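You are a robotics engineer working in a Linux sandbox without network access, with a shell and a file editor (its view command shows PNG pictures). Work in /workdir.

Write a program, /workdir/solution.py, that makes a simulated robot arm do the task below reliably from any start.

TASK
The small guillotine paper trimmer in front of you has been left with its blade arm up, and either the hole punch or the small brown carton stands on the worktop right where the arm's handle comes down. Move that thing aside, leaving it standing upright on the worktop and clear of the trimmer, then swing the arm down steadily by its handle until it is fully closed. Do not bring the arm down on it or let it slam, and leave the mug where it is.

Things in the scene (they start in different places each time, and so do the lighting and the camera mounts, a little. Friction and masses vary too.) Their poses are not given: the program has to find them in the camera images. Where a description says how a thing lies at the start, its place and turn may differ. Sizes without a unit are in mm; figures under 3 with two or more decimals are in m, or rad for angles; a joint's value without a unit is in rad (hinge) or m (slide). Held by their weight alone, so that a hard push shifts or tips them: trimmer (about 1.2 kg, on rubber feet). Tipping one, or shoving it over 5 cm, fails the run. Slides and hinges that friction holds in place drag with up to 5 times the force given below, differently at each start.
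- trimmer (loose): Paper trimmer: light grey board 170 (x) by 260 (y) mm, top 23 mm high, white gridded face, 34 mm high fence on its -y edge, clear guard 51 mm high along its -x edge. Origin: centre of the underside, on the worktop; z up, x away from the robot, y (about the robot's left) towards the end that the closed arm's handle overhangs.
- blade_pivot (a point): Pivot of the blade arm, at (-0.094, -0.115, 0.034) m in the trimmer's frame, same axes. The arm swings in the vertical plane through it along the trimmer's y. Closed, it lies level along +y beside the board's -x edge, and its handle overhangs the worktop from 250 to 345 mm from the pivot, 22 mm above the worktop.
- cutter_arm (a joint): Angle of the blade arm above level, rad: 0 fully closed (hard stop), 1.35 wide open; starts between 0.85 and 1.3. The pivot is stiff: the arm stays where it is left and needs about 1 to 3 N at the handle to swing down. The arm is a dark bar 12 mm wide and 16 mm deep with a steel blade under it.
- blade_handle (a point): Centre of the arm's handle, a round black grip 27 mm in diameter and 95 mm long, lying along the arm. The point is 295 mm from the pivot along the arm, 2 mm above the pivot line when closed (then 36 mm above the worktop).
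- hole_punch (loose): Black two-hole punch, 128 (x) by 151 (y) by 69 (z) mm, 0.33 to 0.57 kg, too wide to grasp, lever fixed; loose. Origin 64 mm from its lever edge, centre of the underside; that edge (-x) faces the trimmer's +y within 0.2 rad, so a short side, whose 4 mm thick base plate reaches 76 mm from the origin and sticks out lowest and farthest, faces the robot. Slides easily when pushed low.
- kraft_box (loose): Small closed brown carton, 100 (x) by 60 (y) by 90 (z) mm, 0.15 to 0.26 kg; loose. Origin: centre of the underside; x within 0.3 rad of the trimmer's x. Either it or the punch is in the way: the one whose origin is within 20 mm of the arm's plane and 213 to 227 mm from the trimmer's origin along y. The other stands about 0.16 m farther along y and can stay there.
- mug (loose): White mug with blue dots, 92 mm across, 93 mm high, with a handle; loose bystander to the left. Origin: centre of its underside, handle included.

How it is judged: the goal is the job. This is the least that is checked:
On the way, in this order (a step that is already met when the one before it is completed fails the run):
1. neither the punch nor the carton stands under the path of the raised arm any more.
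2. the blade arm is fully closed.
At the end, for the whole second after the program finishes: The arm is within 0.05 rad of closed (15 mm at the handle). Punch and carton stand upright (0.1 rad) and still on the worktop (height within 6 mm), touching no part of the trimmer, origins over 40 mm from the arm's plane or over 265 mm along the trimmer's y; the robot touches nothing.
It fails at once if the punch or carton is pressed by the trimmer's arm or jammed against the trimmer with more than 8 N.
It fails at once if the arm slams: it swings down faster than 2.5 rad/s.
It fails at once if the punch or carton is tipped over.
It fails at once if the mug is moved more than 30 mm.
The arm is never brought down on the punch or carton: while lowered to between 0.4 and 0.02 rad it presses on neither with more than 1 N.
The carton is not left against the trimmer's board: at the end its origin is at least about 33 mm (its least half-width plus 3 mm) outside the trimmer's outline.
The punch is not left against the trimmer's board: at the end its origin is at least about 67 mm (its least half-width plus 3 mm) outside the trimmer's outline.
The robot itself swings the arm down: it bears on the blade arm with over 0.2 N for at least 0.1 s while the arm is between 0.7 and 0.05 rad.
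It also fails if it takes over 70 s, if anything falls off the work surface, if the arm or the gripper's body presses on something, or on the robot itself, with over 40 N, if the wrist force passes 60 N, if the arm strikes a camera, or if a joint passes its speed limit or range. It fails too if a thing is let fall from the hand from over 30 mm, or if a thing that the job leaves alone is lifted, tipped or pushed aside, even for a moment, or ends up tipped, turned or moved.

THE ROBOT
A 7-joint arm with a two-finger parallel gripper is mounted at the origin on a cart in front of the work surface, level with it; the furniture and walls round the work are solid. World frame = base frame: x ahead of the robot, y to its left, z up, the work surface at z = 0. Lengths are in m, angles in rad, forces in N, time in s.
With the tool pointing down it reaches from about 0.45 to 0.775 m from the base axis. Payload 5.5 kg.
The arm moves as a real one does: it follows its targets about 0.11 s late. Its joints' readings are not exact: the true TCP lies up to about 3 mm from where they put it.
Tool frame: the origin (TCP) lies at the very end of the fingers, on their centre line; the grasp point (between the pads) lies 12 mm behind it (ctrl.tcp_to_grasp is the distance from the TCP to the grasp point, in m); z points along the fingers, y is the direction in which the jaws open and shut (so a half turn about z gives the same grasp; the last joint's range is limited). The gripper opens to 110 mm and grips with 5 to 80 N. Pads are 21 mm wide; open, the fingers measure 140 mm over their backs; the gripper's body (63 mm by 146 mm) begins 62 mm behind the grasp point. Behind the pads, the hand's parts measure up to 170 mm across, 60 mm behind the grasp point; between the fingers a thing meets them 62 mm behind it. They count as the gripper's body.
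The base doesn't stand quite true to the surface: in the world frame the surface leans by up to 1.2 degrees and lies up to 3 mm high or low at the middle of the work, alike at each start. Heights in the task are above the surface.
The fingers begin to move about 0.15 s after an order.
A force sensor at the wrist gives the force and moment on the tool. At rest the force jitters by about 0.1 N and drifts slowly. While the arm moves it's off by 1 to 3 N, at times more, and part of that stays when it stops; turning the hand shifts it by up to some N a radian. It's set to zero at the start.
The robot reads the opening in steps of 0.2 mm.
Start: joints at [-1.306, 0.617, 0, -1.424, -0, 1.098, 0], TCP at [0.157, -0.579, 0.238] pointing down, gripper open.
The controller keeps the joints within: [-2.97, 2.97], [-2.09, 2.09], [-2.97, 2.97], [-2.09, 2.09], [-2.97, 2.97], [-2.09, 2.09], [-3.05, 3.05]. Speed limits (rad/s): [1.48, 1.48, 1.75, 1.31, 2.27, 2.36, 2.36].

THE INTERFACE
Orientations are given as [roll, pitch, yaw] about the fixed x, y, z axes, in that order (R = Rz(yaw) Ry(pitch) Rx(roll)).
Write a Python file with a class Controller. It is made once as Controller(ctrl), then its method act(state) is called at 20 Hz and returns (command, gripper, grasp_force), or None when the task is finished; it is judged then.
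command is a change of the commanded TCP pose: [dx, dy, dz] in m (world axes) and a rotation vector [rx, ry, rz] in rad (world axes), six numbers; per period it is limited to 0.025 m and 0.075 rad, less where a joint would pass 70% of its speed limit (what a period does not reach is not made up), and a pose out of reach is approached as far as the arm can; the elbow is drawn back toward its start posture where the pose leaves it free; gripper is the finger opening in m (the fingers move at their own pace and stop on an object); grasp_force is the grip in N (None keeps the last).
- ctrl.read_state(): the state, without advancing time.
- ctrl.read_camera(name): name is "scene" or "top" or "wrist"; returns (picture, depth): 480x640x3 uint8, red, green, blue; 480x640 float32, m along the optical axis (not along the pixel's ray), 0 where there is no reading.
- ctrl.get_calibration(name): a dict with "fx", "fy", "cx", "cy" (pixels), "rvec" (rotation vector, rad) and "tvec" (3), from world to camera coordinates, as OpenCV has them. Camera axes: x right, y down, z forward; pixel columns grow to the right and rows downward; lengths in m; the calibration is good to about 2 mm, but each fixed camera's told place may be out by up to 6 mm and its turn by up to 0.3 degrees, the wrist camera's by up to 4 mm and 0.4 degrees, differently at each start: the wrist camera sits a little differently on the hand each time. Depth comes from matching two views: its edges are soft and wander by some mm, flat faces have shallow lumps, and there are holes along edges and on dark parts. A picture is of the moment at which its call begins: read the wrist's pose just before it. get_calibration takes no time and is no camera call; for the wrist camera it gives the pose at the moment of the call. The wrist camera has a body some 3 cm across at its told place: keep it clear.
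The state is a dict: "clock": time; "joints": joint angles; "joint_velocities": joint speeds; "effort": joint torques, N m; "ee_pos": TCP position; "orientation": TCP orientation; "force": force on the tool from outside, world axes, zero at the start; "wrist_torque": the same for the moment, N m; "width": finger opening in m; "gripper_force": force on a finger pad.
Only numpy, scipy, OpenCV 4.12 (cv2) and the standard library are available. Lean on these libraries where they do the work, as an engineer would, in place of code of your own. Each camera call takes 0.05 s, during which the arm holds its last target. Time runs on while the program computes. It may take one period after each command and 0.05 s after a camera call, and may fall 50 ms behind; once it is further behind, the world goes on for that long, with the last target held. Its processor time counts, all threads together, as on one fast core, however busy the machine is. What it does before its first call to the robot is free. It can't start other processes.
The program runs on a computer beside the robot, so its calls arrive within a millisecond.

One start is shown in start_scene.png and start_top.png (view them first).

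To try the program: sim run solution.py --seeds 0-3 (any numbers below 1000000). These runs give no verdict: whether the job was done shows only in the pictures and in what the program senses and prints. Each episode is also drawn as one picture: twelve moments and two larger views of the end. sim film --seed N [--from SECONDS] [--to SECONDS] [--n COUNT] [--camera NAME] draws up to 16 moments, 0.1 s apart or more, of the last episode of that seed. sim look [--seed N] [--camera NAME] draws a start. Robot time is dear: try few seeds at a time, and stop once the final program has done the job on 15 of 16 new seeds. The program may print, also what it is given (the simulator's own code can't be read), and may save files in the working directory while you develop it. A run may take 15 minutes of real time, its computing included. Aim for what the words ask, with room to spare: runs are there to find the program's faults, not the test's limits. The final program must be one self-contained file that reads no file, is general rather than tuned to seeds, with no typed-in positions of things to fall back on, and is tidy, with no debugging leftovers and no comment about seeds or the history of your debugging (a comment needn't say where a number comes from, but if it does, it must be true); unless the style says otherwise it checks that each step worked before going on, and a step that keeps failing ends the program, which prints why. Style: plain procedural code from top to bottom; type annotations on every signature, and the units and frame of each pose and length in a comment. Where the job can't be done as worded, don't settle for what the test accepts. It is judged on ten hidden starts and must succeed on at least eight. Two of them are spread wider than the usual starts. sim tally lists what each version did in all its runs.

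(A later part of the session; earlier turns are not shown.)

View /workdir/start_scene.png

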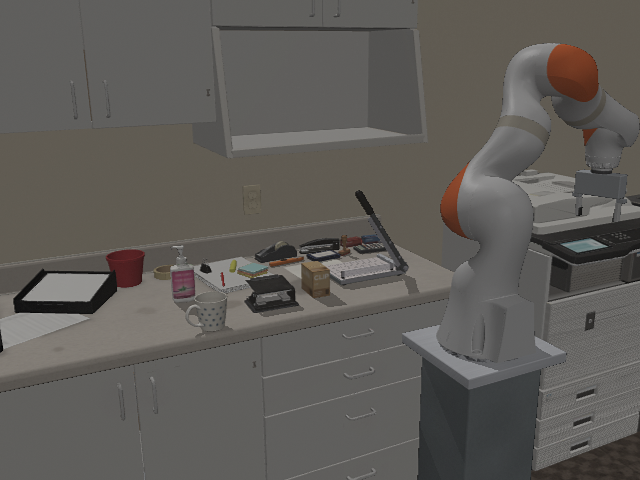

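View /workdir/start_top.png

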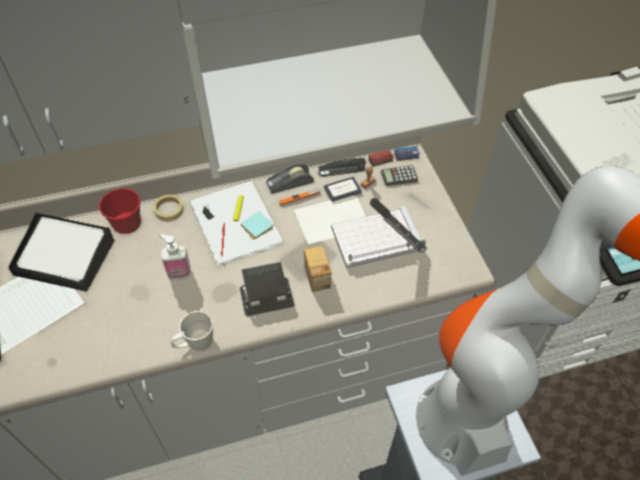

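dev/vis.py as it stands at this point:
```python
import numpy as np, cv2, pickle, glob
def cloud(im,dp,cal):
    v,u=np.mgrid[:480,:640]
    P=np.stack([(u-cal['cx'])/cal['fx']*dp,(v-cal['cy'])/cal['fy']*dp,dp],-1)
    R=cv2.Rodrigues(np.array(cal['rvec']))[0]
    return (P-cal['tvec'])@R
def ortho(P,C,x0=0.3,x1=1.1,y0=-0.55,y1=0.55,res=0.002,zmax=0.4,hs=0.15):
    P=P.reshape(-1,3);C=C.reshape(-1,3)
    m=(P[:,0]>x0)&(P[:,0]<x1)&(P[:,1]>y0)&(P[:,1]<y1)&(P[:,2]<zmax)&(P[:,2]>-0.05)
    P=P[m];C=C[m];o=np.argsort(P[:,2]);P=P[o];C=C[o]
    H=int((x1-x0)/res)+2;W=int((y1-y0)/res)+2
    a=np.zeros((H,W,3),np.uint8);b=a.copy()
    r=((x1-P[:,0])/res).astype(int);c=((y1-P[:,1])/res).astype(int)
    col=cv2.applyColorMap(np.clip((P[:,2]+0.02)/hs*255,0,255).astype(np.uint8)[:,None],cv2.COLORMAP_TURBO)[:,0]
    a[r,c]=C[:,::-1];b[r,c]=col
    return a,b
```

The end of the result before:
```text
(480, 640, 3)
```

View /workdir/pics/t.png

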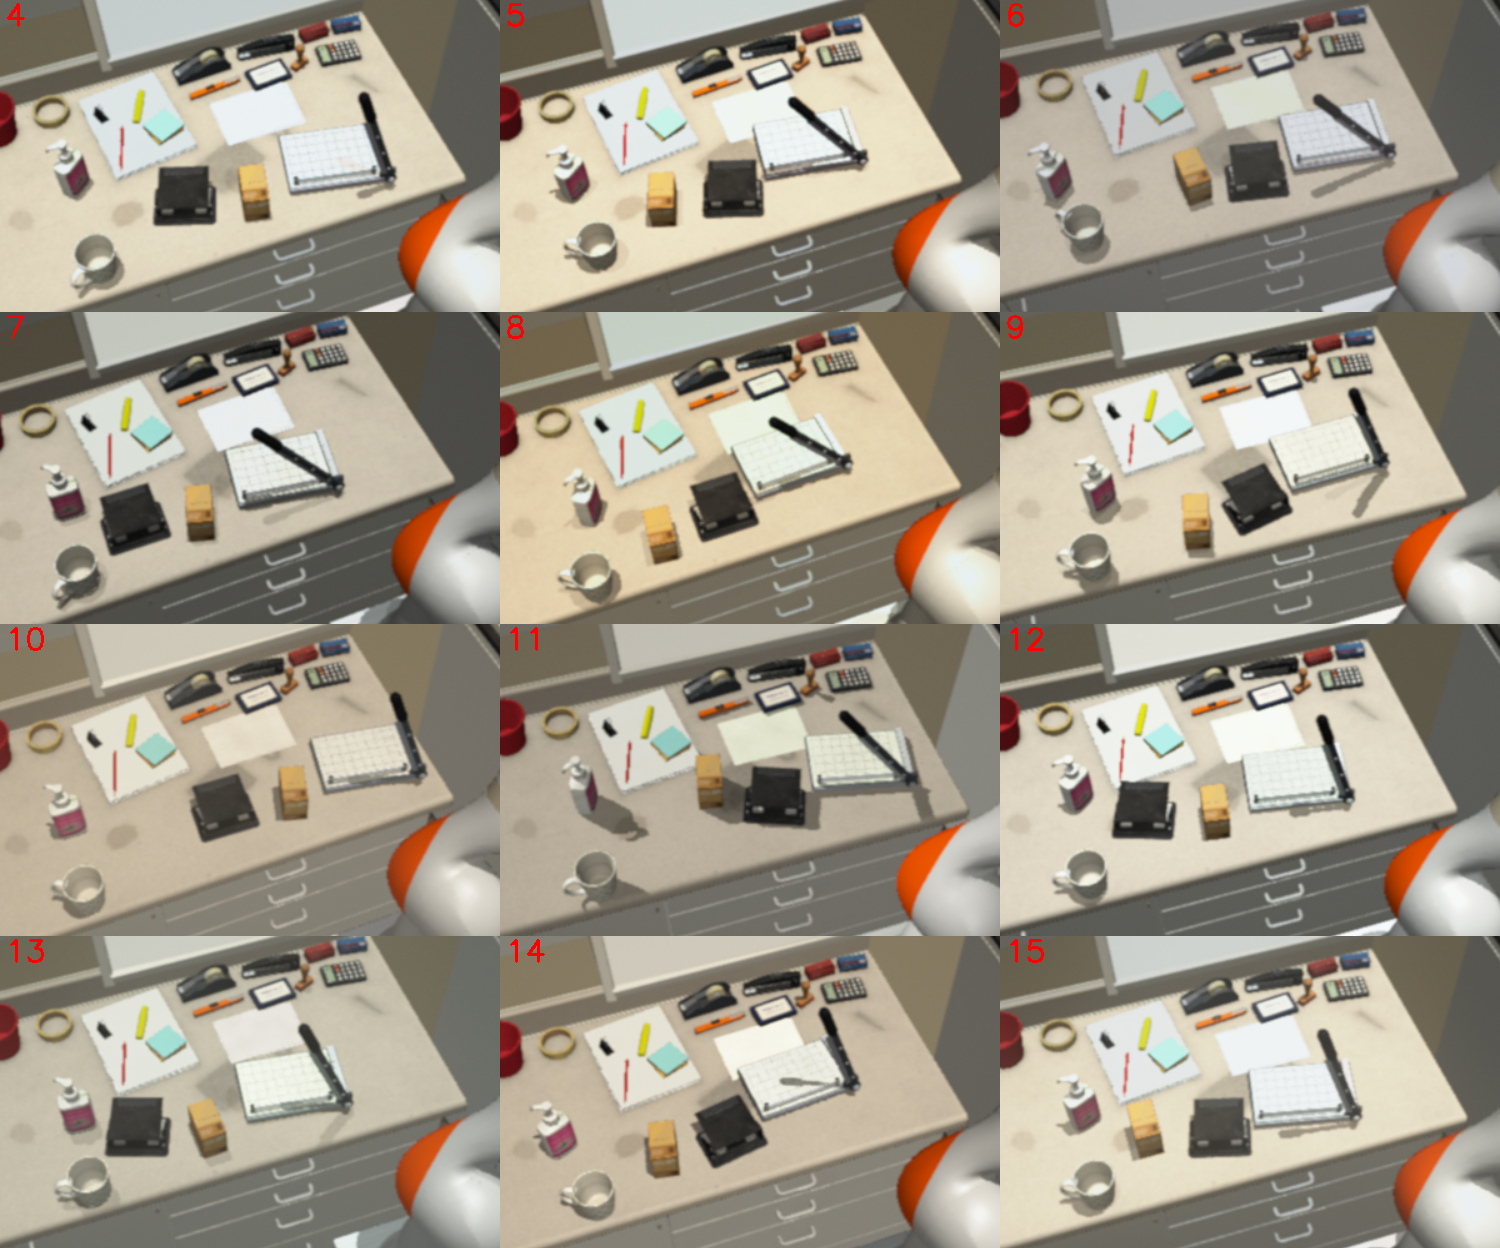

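```bash
cd /workdir; cat > dev/v2.py <<'E'
import sys; sys.path.insert(0,'dev')
from vis import *
d=pickle.load(open(sorted(glob.glob('data/g*.pkl'))[0],'rb'))
Ps=[];Cs=[]
for n in('top','scene'):
    im,dp,cal=d[n];P=cloud(im,dp,cal);Ps.append(P[dp>0]);Cs.append(im[dp>0])
P=np.vstack(Ps);C=np.vstack(Cs)
a=np.zeros((700,700,3),np.uint8)
m=(abs(P[:,1])<0.45)&(P[:,0]>-.2)&(P[:,0]<1.2)&(P[:,2]>-.2)&(P[:,2]<1.2)
a[((1.2-P[m,2])/.002).astype(int).clip(0,699),((P[m,0]+.2)/.002).astype(int).clip(0,699)]=255
b=np.zeros((700,900,3),np.uint8)
m=(P[:,1]>-1.2)&(P[:,1]<.6)&(P[:,0]>-.2)&(P[:,0]<1.2)&(P[:,2]>-.05)&(P[:,2]<.8)
Q=P[m];Q=Q[np.argsort(Q[:,2])]
b[((1.2-Q[:,0])/.002).astype(int).clip(0,699),((.6-Q[:,1])/.002).astype(int).clip(0,899)]=cv2.applyColorMap((Q[:,2].clip(0,.8)/.8*255).astype(np.uint8)[:,None],cv2.COLORMAP_TURBO)[:,0]
for i in range(0,900,50):
    for im in (a,b):
        cv2.line(im,(i,0),(i,700),(70,70,70));cv2.line(im,(0,i),(900,i),(70,70,70))
cv2.imwrite('pics/o.png',np.hstack([a,b]))
E
python3 dev/v2.py
```

View /workdir/pics/o.png

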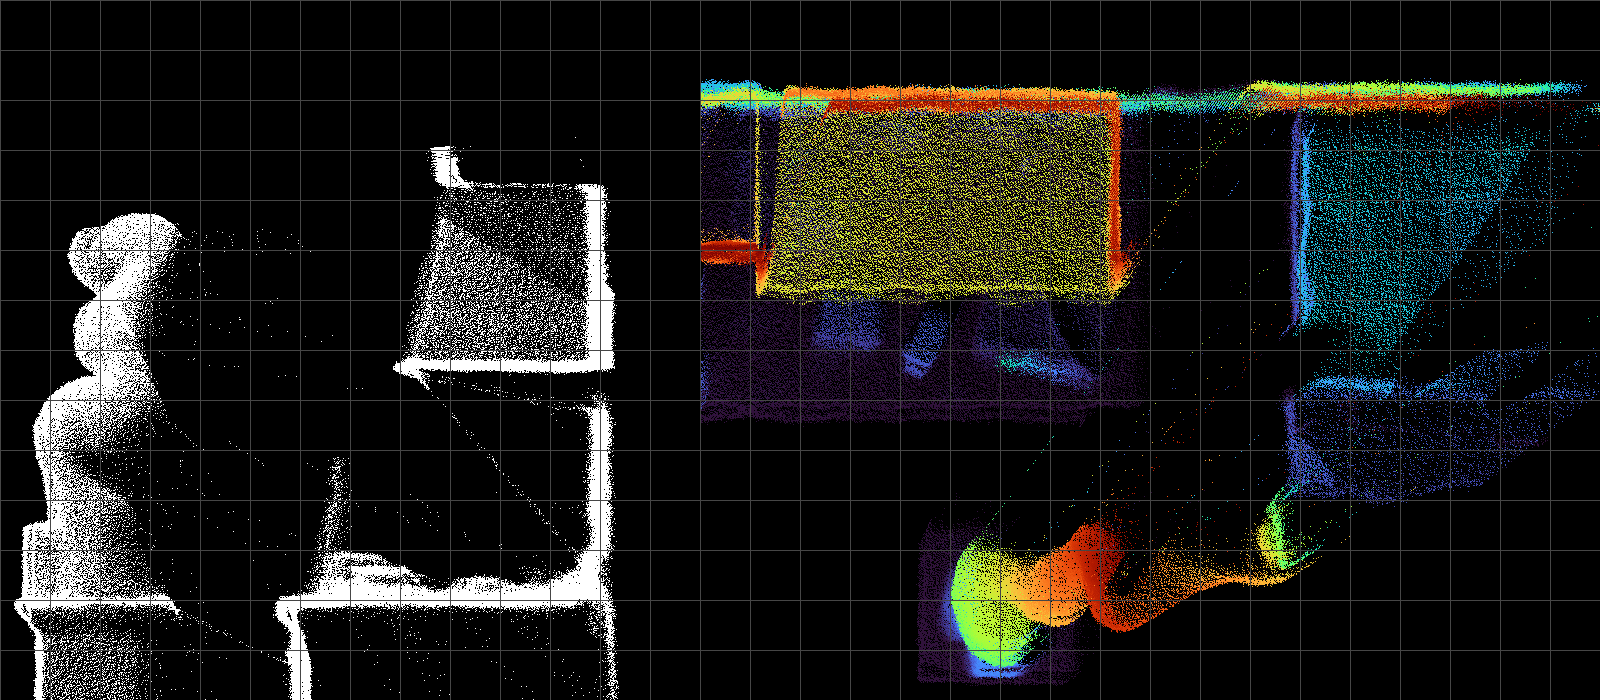

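```bash
cd /workdir; cat > dev/explore.py <<'E'
import numpy as np, pickle, time, glob
from scipy.spatial.transform import Rotation as Ro
def rot(st): return Ro.from_euler('xyz',st['orientation'])
def down(yaw,lean=0.): return Ro.from_euler('z',yaw)*Ro.from_euler('y',-lean)*Ro.from_euler('xyz',[np.pi,0,np.pi])
class Controller:
    def __init__(s, ctrl):
        s.c=ctrl; s.g=s.run(); s.w=0.11; s.views=[]
    def act(s, st):
        s.st=st
        return next(s.g,None)
    def move(s,p,R,v=0.25,w=0.8,settle=6):
        p0,R0=s.p,s.R; rv=(R*R0.inv()).as_rotvec(); p=np.array(p)
        n=int(max(np.linalg.norm(p-p0)/v,np.linalg.norm(rv)/w,0.3)*1.57*20)
        for f in np.diff((1-np.cos(np.linspace(0,np.pi,n+1)))/2):
            yield np.r_[(p-p0)*f,rv*f],s.w,20
        s.p,s.R=p,R
        for _ in range(settle): yield np.zeros(6),s.w,20
        print(round(s.st['clock'],2),'err',(s.st['ee_pos']-p).round(4),(rot(s.st)*R.inv()).as_rotvec().round(3),s.st['joints'].round(2),s.st['force'].round(1))
    def snap(s,n='wrist'):
        cal=s.c.get_calibration(n); im,dp=s.c.read_camera(n); s.views.append((im,dp,cal,s.st))
    def run(s):
        s.p,s.R=s.st['ee_pos'],rot(s.st)
        s.snap('top')
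        yield from s.move([0.22,-0.47,0.44],down(-1.1),settle=0)
        yield from s.move([0.46,-0.08,0.43],down(0,0.3))
        s.snap()
        yield from s.move([0.46,0.15,0.43],down(0,0.3))
        s.snap();s.snap()
        yield from s.move([0.46,0.27,0.40],down(0,0.3),settle=0)
        yield from s.move([0.46,0.27,0.18],down(0,0.15))
        s.snap()
        yield from s.move([0.46,0.27,0.18],down(-1.57,0.0))
        s.snap()
        yield from s.move([0.46,0.27,0.18],down(0,0.0),settle=0)
        yield from s.move([0.46,0.27,0.18],down(1.57,0.0))
        s.snap()
        pickle.dump(s.views,open(f'/workdir/data/e{int(time.time()*1000)%10000000}.pkl','wb'))
E
sim run dev/explore.py --seeds 5; ls data pics
```

```text
seed 5: ran (20.34 s, 0.24 s of it while the program computed)
  peaks (forces smoothed over 0.04 s; joint_speed as a share of its limit): {'wrist_N': 2.12, 'joint_speed': 0.34}
  printed:
    1.74 err [-0.0011 -0.0021 -0.0037] [-0.    -0.    -0.004] [-1.18  0.3   0.06 -1.38 -0.02  1.47 -0.02] [0.3 0.4 1.4]
    4.89 err [-0. -0.  0.] [ 0.  0. -0.] [-0.5  -0.02  0.29 -1.79  0.08  1.08 -0.24] [-0.2 -0.8 -0.3]
    6.64 err [-0. -0. -0.] [0. 0. 0.] [ 0.    0.03  0.39 -1.74 -0.14  1.1   0.43] [-0.2 -0.4 -0.1]
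    7.49 err [ 0.0001 -0.008   0.002 ] [0.    0.    0.001] [ 0.28  0.18  0.38 -1.66 -0.28  1.09  0.75] [ 0.7  1.9 -0.7]
    9.14 err [-0. -0.  0.] [-0.  0. -0.] [ 0.44  0.5   0.17 -1.81 -0.25  0.73  0.77] [-0.1 -0.7  0. ]
    12.54 err [-0. -0. -0.] [-0. -0.  0.] [ 0.63  0.56 -0.14 -1.69  0.09  0.89  2.03] [ 0.4 -0.2 -0.3]
    15.64 err [ 0. -0. -0.] [ 0.     0.    -0.007] [ 0.4   0.57  0.18 -1.69 -0.12  0.89  0.63] [-0.1 -0.7  0.1]
    18.99 err [-0. -0. -0.] [-0.  0. -0.] [ 0.34  0.57  0.26 -1.69 -0.18  0.9  -0.9 ] [ 0.1 -1.2 -0.1]
seed 5 drawn, picture: /workdir/pics/film_5_5.png
1 run
data:
e4225863.pkl
g0_6475.pkl
g1_6572.pkl
g2_6573.pkl
g3_7181.pkl

pics:
film_5_5.png
look_1.png
look_10.png
look_11.png
look_12.png
look_2.png
look_3.png
look_4.png
look_5.png
look_6.png
look_7.png
look_8.png
look_9.png
o.png
t.png
w.png
```

```bash
cd /workdir; cat > dev/v3.py <<'E'
import sys; sys.path.insert(0,'dev')
from vis import *
V=pickle.load(open(sys.argv[1],'rb'))
ims=[v[0][...,::-1] for v in V[1:]]
cv2.imwrite('pics/w.png',np.vstack([np.hstack(ims[:3]),np.hstack(ims[3:6])]))
ims=[]
for im,dp,cal,st in V[1:]:
    P=cloud(im,dp,cal);c=cv2.applyColorMap(np.clip((P[...,2]+0.02)/.13*255,0,255).astype(np.uint8),cv2.COLORMAP_TURBO);c[dp==0]=0;ims.append(c)
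cv2.imwrite('pics/o.png',np.vstack([np.hstack(ims[:3]),np.hstack(ims[3:6])]))
E
python3 dev/v3.py data/e4225863.pkl
```

View /workdir/pics/w.png

View /workdir/pics/o.png

View /workdir/pics/film_5_5.png

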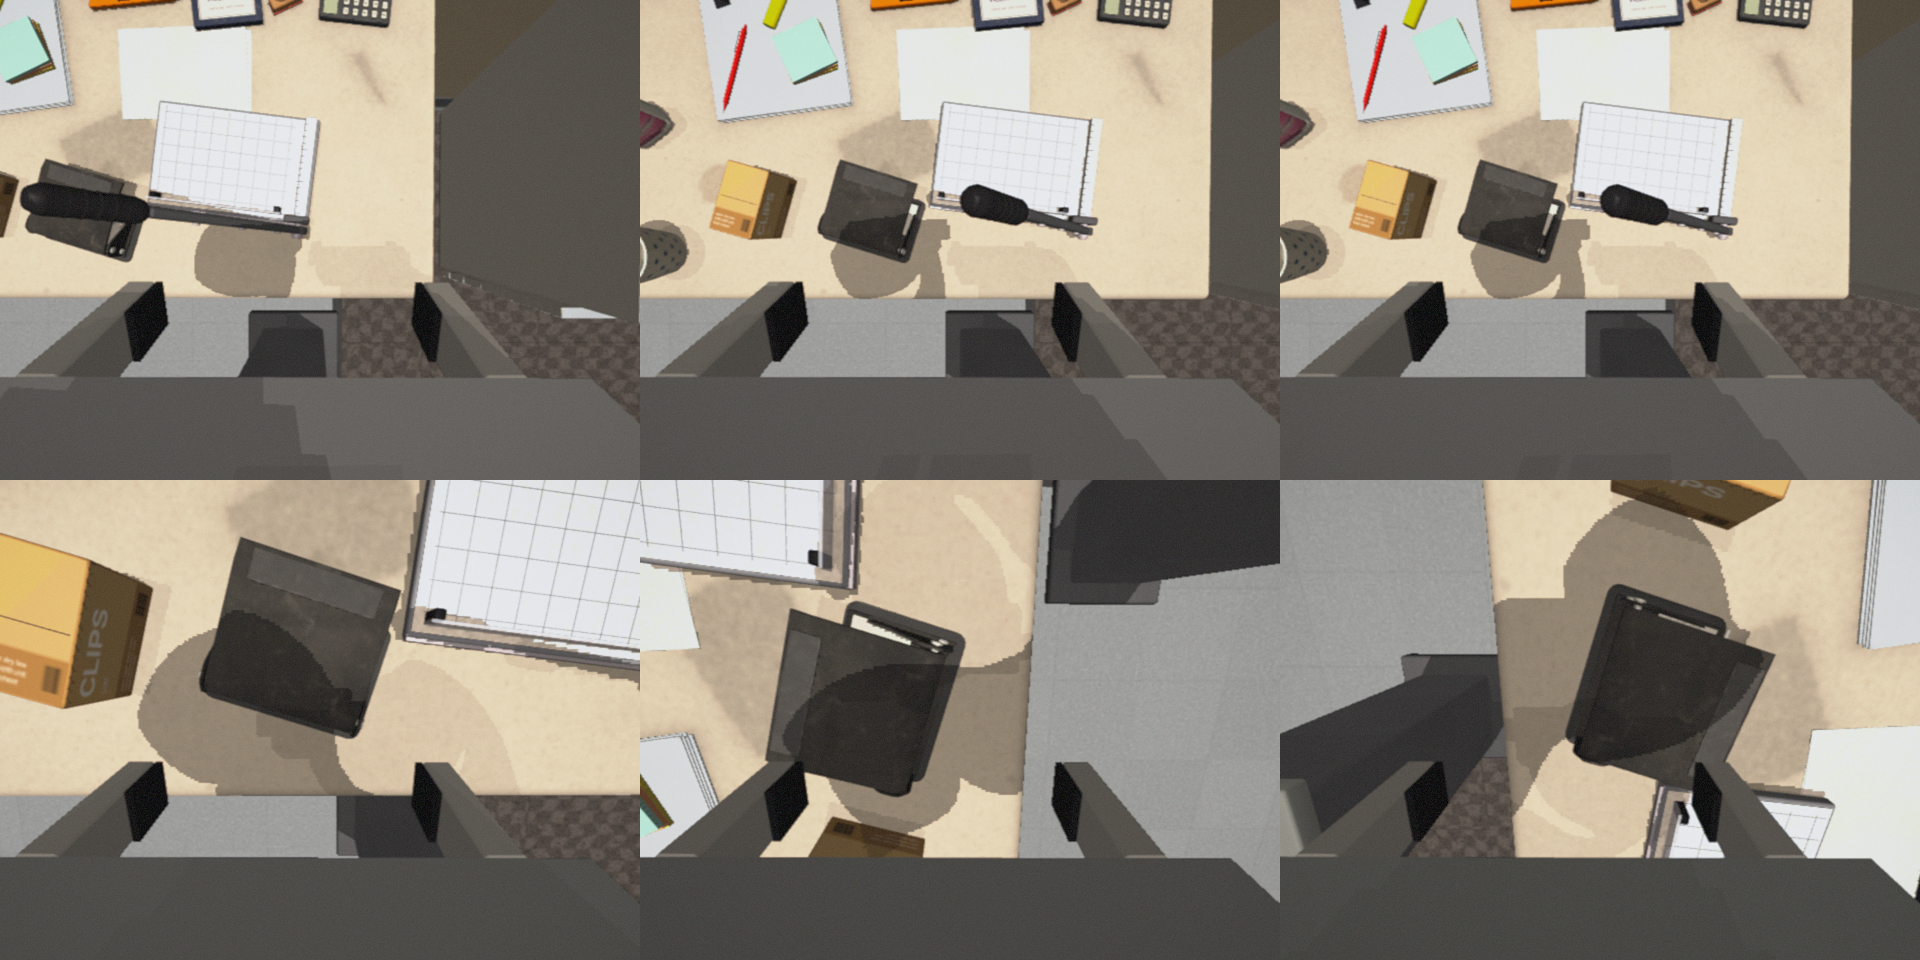

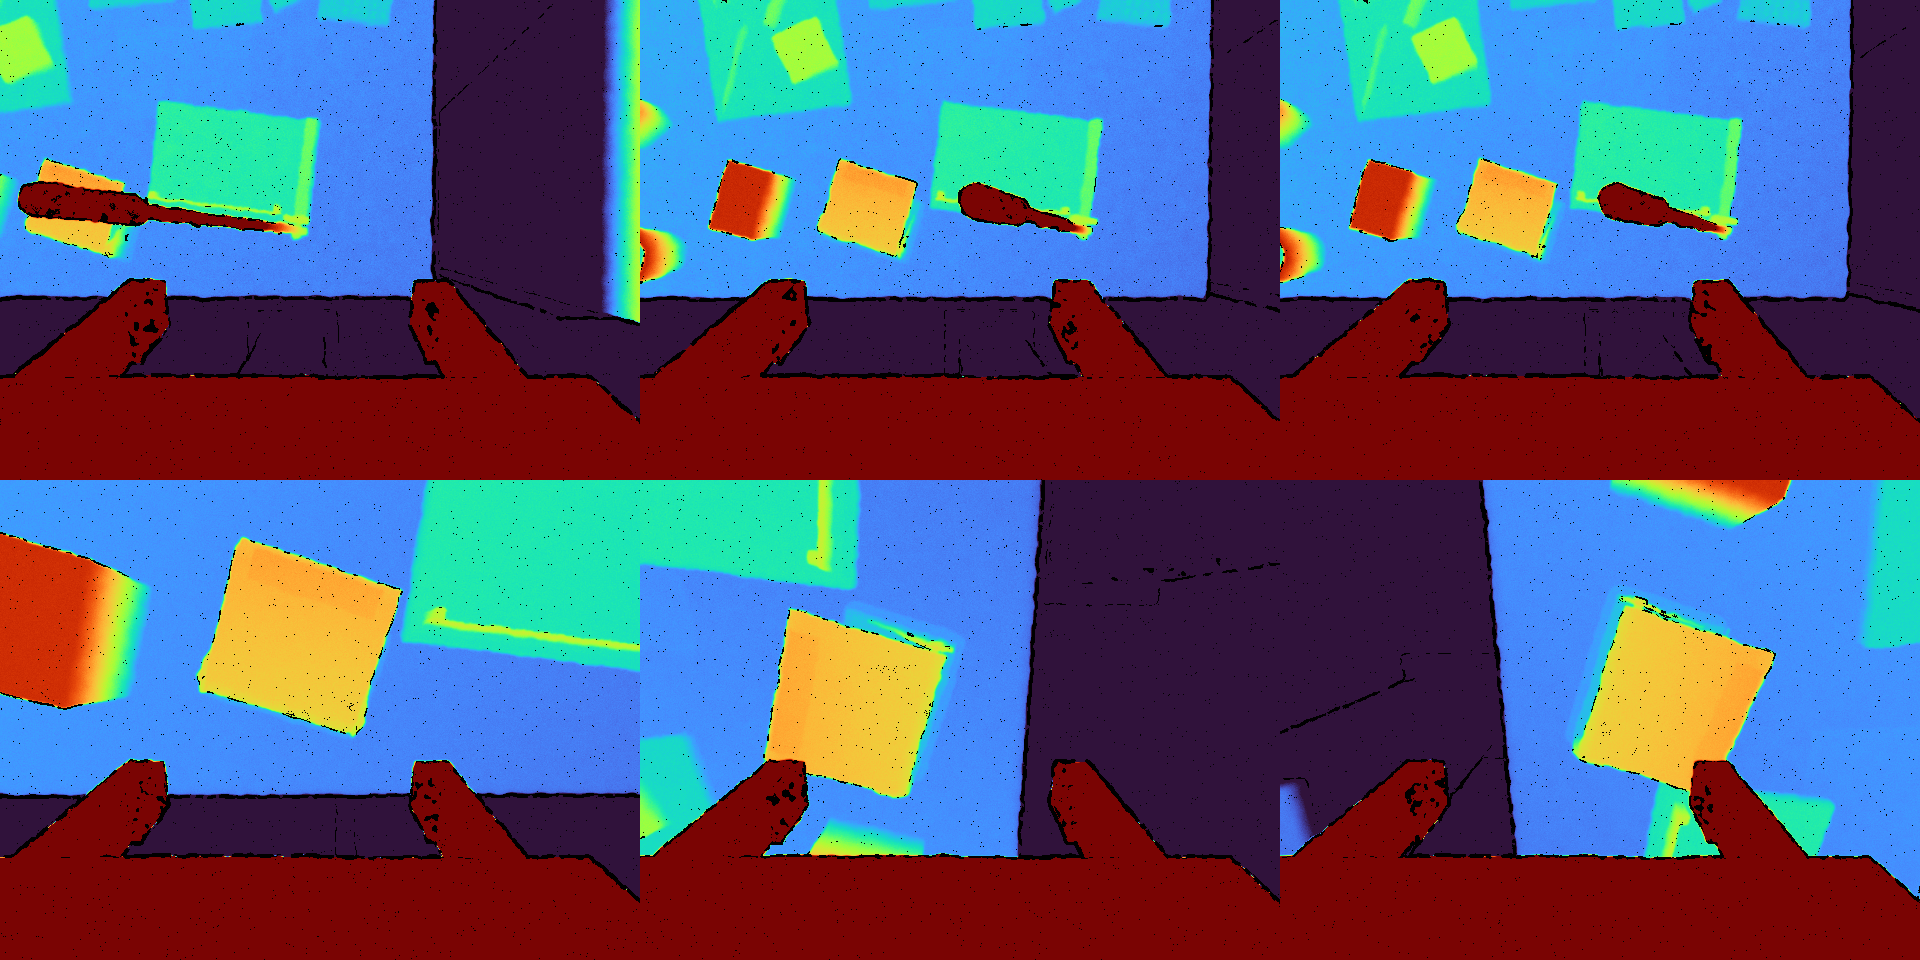

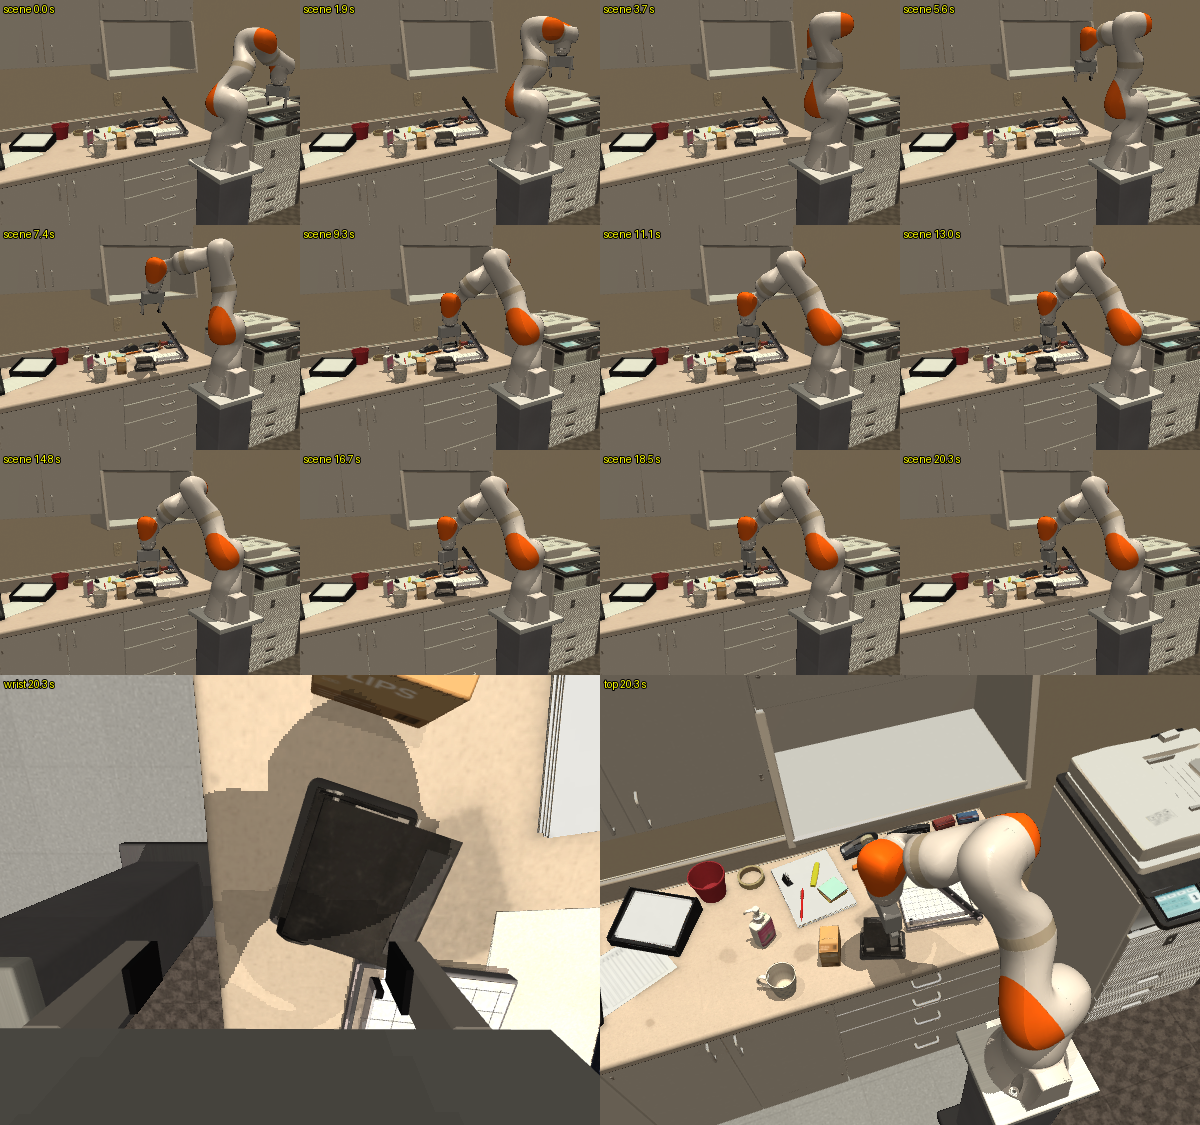

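```bash
cd /workdir; cat > dev/v4.py <<'E'
import sys; sys.path.insert(0,'dev')
from vis import *
from scipy.spatial.transform import Rotation as Ro
V=pickle.load(open(sys.argv[1],'rb'))
def plane(P):
    m=(abs(P[:,2])<0.02)&(P[:,0]>.38)&(P[:,0]<.9)
    Q=P[m];A=np.c_[Q[:,:2]-[.55,.1],np.ones(len(Q))];k=np.ones(len(Q),bool)
    for t in(.01,.006,.004,.003,.002,.002):
        c=np.linalg.lstsq(A[k],Q[k,2],rcond=None)[0];k=abs(A@c-Q[:,2])<t
    print('plane',c.round(4),k.mean(),(A@c-Q[:,2])[k].std());return c
allP=[];allC=[];tiles=[]
for im,dp,cal,st in V[1:]:
    P=cloud(im,dp,cal)[dp>0];C=im[dp>0];c=plane(P)
    Rt=Ro.from_euler('xyz',st['orientation']).as_matrix()
    T=(P-st['ee_pos'])@Rt
    for sg in(1,-1):
        m=(abs(T[:,0])<.03)&(T[:,1]*sg>.03)&(T[:,1]*sg<.09)&(T[:,2]>-.03)&(T[:,2]<.02)
        print('  finger',np.percentile(T[m],[2,50,98],axis=0).T.round(4).tolist())
    P[:,2]-=np.c_[P[:,:2]-[.55,.1],np.ones(len(P))]@c
    top=(P[:,2]>.05)&(P[:,2]<.075)&(P[:,1]>.13)&(P[:,1]<.33)&(P[:,0]>.35)&(P[:,0]<.65)
    print('  punch',cv2.minAreaRect((P[top,:2]*1000).astype(np.float32)))
    k=(P[:,2]<.12);allP.append(P[k]);allC.append(C[k])
P=np.vstack(allP[1:]);C=np.vstack(allC[1:])
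top=(P[:,2]>.05)&(P[:,2]<.075)&(P[:,1]>.13)&(P[:,1]<.31)&(P[:,0]>.35)&(P[:,0]<.65)
r=cv2.minAreaRect((P[top,:2]*1000).astype(np.float32));print(r)
a=np.radians((r[2]+45)%90-45);Q=(P-[r[0][0]/1e3,r[0][1]/1e3,0])@Ro.from_euler('z',a).as_matrix()
A,B=ortho(Q,C,-.12,.12,-.12,.12,.0004,hs=.1)
out=np.zeros((602,1204,3),np.uint8)
m=(abs(Q[:,0])<.11)&(abs(Q[:,1])<.085)&(Q[:,2]>-.01)
out[((.1-Q[m,2])/.0004).astype(int).clip(0,601),((Q[m,0]+.12)/.0004).astype(int)]=255
out[((.1-Q[m,2])/.0004).astype(int).clip(0,601),602+((-Q[m,1]+.12)/.0004).astype(int)]=255
img=np.vstack([np.hstack([A,B]),out[:300,:A.shape[1]*2]])
for i in range(0,601,50):
    cv2.line(img,(i,0),(i,900),(0,0,150));cv2.line(img,(i+602,0),(i+602,900),(0,0,150));cv2.line(img,(0,i),(1204,i),(0,0,150));cv2.line(img,(0,i+602),(1204,i+602),(0,0,150))
cv2.imwrite('pics/o.png',img)
E
python3 dev/v4.py data/e4225863.pkl
```

View /workdir/pics/o.png

```text
plane [0.0068 0.0069 0.0032] 0.8006716410293052 0.0009307788263905072
  finger [[-0.0141, -0.009, 0.009], [0.0524, 0.0554, 0.07], [-0.0294, -0.019, 0.0042]]
  finger [[-0.0138, -0.0095, 0.0109], [-0.0742, -0.059, -0.0555], [-0.0295, -0.0182, 0.0071]]
  punch ((518.578857421875, 231.177734375), (225.0975799560547, 116.6717758178711), 67.53147888183594)
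plane [0.0067 0.0092 0.0032] 0.8576965623231974 0.0009231924486687422
  finger [[-0.0141, -0.0083, 0.0095], [0.0523, 0.0551, 0.0687], [-0.0296, -0.0195, 0.0043]]
  finger [[-0.0137, -0.0109, 0.0111], [-0.0727, -0.0589, -0.0557], [-0.0295, -0.0188, 0.0044]]
  punch ((521.5844116210938, 237.9498748779297), (194.84471130371094, 113.95831298828125), 72.6642837524414)
plane [0.0067 0.0092 0.0032] 0.8582804833765422 0.0009218770516089125
  finger [[-0.0141, -0.0082, 0.0088], [0.0524, 0.055, 0.0709], [-0.0294, -0.019, 0.0051]]
  finger [[-0.0138, -0.0106, 0.0088], [-0.0722, -0.0588, -0.0557], [-0.0296, -0.0194, 0.0043]]
  punch ((522.413330078125, 235.62789916992188), (198.89625549316406, 116.69747924804688), 74.6063461303711)
plane [0.0051 0.0109 0.0013] 0.944028874351455 0.0007392381959904435
  finger [[-0.014, -0.0086, 0.0095], [0.0523, 0.055, 0.0702], [-0.0295, -0.0192, 0.0033]]
  finger [[-0.0136, -0.0107, 0.0114], [-0.0743, -0.0589, -0.0557], [-0.0295, -0.0186, 0.0081]]
  punch ((473.6255798339844, 235.38400268554688), (198.4400177001953, 249.20123291015625), 85.73564910888672)
plane [0.0063 0.0107 0.0009] 0.8623647892577396 0.0007673022104464168
  finger [[-0.0141, -0.0088, 0.0109], [0.0525, 0.0553, 0.0701], [-0.0295, -0.0191, 0.0023]]
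  finger [[-0.0138, -0.0103, 0.009], [-0.0712, -0.0587, -0.0556], [-0.0296, -0.0198, 0.0035]]
  punch ((519.3442993164062, 238.34817504882812), (195.71522521972656, 117.69791412353516), 72.53777313232422)
plane [0.008  0.0082 0.0017] 0.889169849895088 0.0007694958389397547
  finger [[-0.0141, -0.0085, 0.0111], [0.0524, 0.0554, 0.0701], [-0.0295, -0.0185, 0.0042]]
  finger [[-0.0136, -0.0107, 0.0119], [-0.0731, -0.0589, -0.0557], [-0.0295, -0.0193, 0.0066]]
  punch ((544.9205932617188, 231.97589111328125), (173.56796264648438, 203.51779174804688), 4.188043117523193)
((494.97393798828125, 219.2731475830078), (278.511962890625, 182.2860565185547), 2.671910285949707)
```

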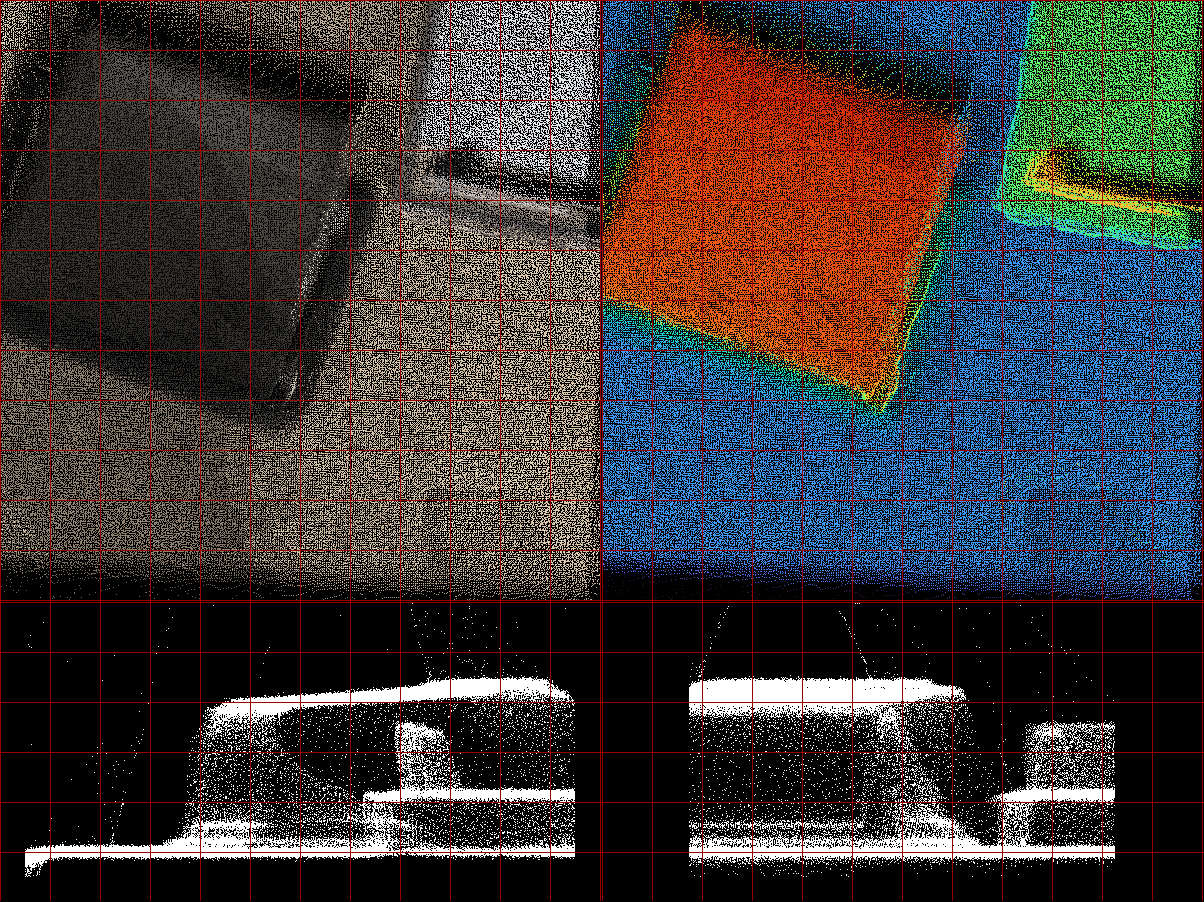

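```bash
cd /workdir; cat >> dev/vis.py <<'E'
def good(dp,t=0.012):
    hi=cv2.dilate(dp,np.ones((3,3)));lo=cv2.erode(np.where(dp>0,dp,9).astype(np.float32),np.ones((3,3)))
    return (dp>0)&(hi-lo<t*dp/0.5+0.002)
def plane(P):
    m=(abs(P[:,2])<0.02)&(P[:,0]>.38)&(P[:,0]<.9)
    Q=P[m];A=np.c_[Q[:,:2]-[.55,.1],np.ones(len(Q))];k=np.ones(len(Q),bool)
    for t in(.01,.006,.004,.003,.002,.002):
        c=np.linalg.lstsq(A[k],Q[k,2],rcond=None)[0];k=abs(A@c-Q[:,2])<t
    return c
E
cat > dev/v4.py <<'E'
import sys; sys.path.insert(0,'dev')
from vis import *
from scipy.spatial.transform import Rotation as Ro
V=pickle.load(open(sys.argv[1],'rb'))
allP=[];allC=[];tiles=[]
for im,dp,cal,st in V[2:]:
    P=cloud(im,dp,cal);g=good(dp);c=plane(P[g])
    P[...,2]-=(P[...,:2]-[.55,.1])@c[:2]+c[2]
    top=g&(P[...,2]>.05)&(P[...,2]<.075)&(P[...,1]>.13)&(P[...,1]<.33)
    n,l,s,_=cv2.connectedComponentsWithStats(top.astype(np.uint8));top=l==1+s[1:,4].argmax()
    r=cv2.minAreaRect((P[top][:,:2]*1000).astype(np.float32));print(r)
    if len(allP)==2:r0=r
    k=(P[...,2]<.12)&good(dp,.03);allP.append(P[k]);allC.append(im[k])
P=np.vstack(allP[2:]);C=np.vstack(allC[2:]);r=r0
a=np.radians((r[2]+45)%90-45);Q=(P-[r[0][0]/1e3,r[0][1]/1e3,0])@Ro.from_euler('z',a).as_matrix()
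A,B=ortho(Q,C,-.12,.12,-.12,.12,.0004,hs=.1)
out=np.zeros((602,1204,3),np.uint8)
m=(abs(Q[:,0])<.11)&(abs(Q[:,1])<.08)&(Q[:,2]>-.01)
out[((.1-Q[m,2])/.0004).astype(int).clip(0,601),((Q[m,0]+.12)/.0004).astype(int)]=255
out[((.1-Q[m,2])/.0004).astype(int).clip(0,601),602+((-Q[m,1]+.12)/.0004).astype(int)]=255
img=np.vstack([np.hstack([A,B]),out[:300,:A.shape[1]*2]])
for i in range(0,601,50):
    cv2.line(img,(i,0),(i,900),(0,0,150));cv2.line(img,(i+602,0),(i+602,900),(0,0,150));cv2.line(img,(0,i),(1204,i),(0,0,150));cv2.line(img,(0,i+602),(1204,i+602),(0,0,150))
cv2.imwrite('pics/o.png',img)
z=[cv2.resize((255*(V[i][0][y:y+260,x:x+260,::-1]/255.)**.55).astype(np.uint8),None,fx=2.5,fy=2.5,interpolation=cv2.INTER_CUBIC) for i,x,y in((1,0,90),(5,100,90),(6,260,70))]
cv2.imwrite('pics/w.png',np.hstack(z))
E
python3 dev/v4.py data/e4225863.pkl
```

View /workdir/pics/o.png

View /workdir/pics/w.png

```text
((531.7584228515625, 268.2770080566406), (125.21607971191406, 113.4947738647461), 73.26622009277344)
((531.7091064453125, 269.65570068359375), (128.8002166748047, 112.04144287109375), 72.33146667480469)
((528.91796875, 268.6835021972656), (123.34375762939453, 114.84786224365234), 74.54827880859375)
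((526.64501953125, 266.2937927246094), (127.32931518554688, 113.79273986816406), 73.1659927368164)
((530.63525390625, 271.8976745605469), (121.59454345703125, 115.71142578125), 73.17603302001953)
```

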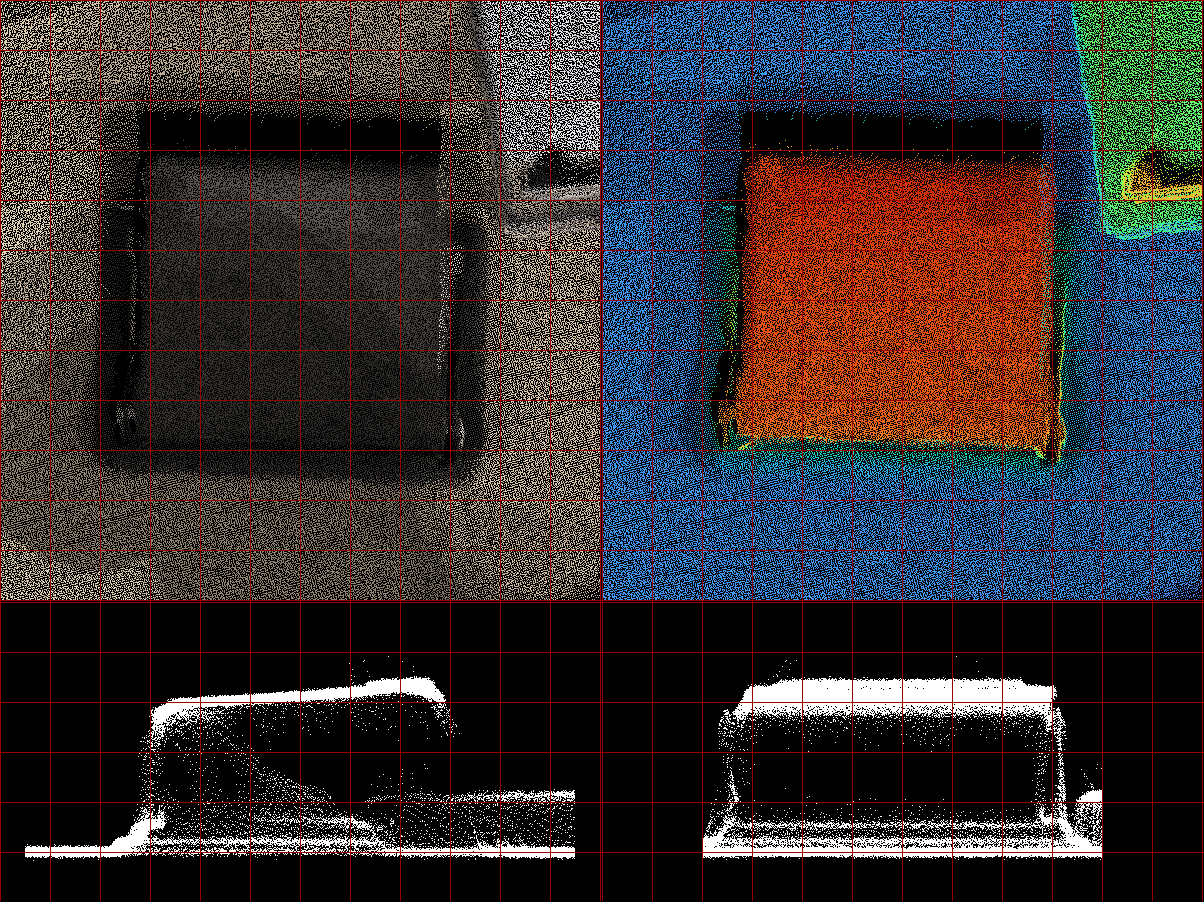

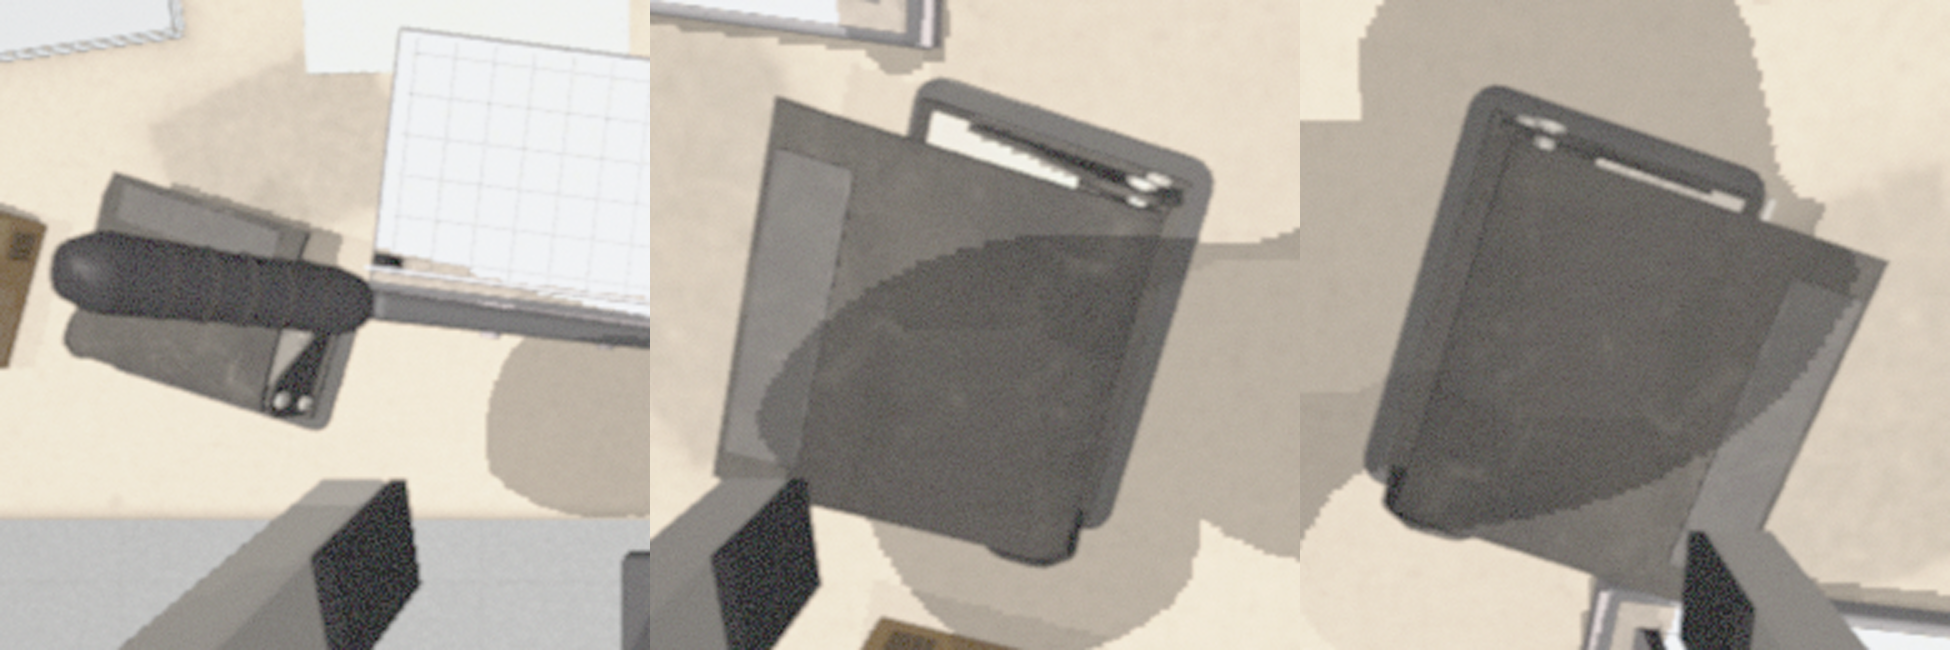

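```bash
cd /workdir; for s in $(seq 16 39); do sim look --seed $s --camera top >/dev/null; done; cat > dev/v5.py <<'E'
import sys; sys.path.insert(0,'dev')
from vis import *
d=pickle.load(open(sorted(glob.glob('data/g*.pkl'))[0],'rb'));im,dp,cal=d['top']
K=np.array([[cal['fx'],0,cal['cx']],[0,cal['fy'],cal['cy']],[0,0,1]]);R=cv2.Rodrigues(cal['rvec'])[0]
res=.003
M=np.array([[0,-res,.85],[-res,0,.5],[0,0,.023],[0,0,1]])
H0=K@np.c_[R,cal['tvec']]@M
s=cv2.SIFT_create(contrastThreshold=.01);mask=np.zeros((480,640),np.uint8);mask[130:400,:500]=255;mask[200:350,160:440]=0
k0,d0=s.detectAndCompute(im,mask);T=[]
import os,re
fs=sorted(glob.glob('pics/look_*.png'),key=lambda f:int(re.findall(r'\d+',f)[0]))
for i,f in enumerate(fs):
    b=cv2.imread(f);k,dd=s.detectAndCompute(b[...,::-1].copy(),None)
    m=[a for a,c in cv2.BFMatcher().knnMatch(d0,dd,k=2) if a.distance<.75*c.distance]
    H,_=cv2.findHomography(np.float32([k0[a.queryIdx].pt for a in m]),np.float32([k[a.trainIdx].pt for a in m]),cv2.RANSAC,1.5)
    w=cv2.warpPerspective(b,H@H0,(300,170),flags=cv2.WARP_INVERSE_MAP|cv2.INTER_LINEAR)
    for x in(.45,.55):cv2.line(w,(0,int((.85-x)/res)),(300,int((.85-x)/res)),(0,0,255))
    for y in(-.2,0,.2):cv2.line(w,(int((.5-y)/res),0),(int((.5-y)/res),170),(255,0,0))
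    cv2.putText(w,str(i+4),(3,18),0,.6,(0,0,255),2);T.append(w)
cv2.imwrite('pics/o.png',np.vstack([np.hstack(T[i:i+6]) for i in range(0,36,6)]))
E
python3 dev/v5.py
```

View /workdir/pics/o.png

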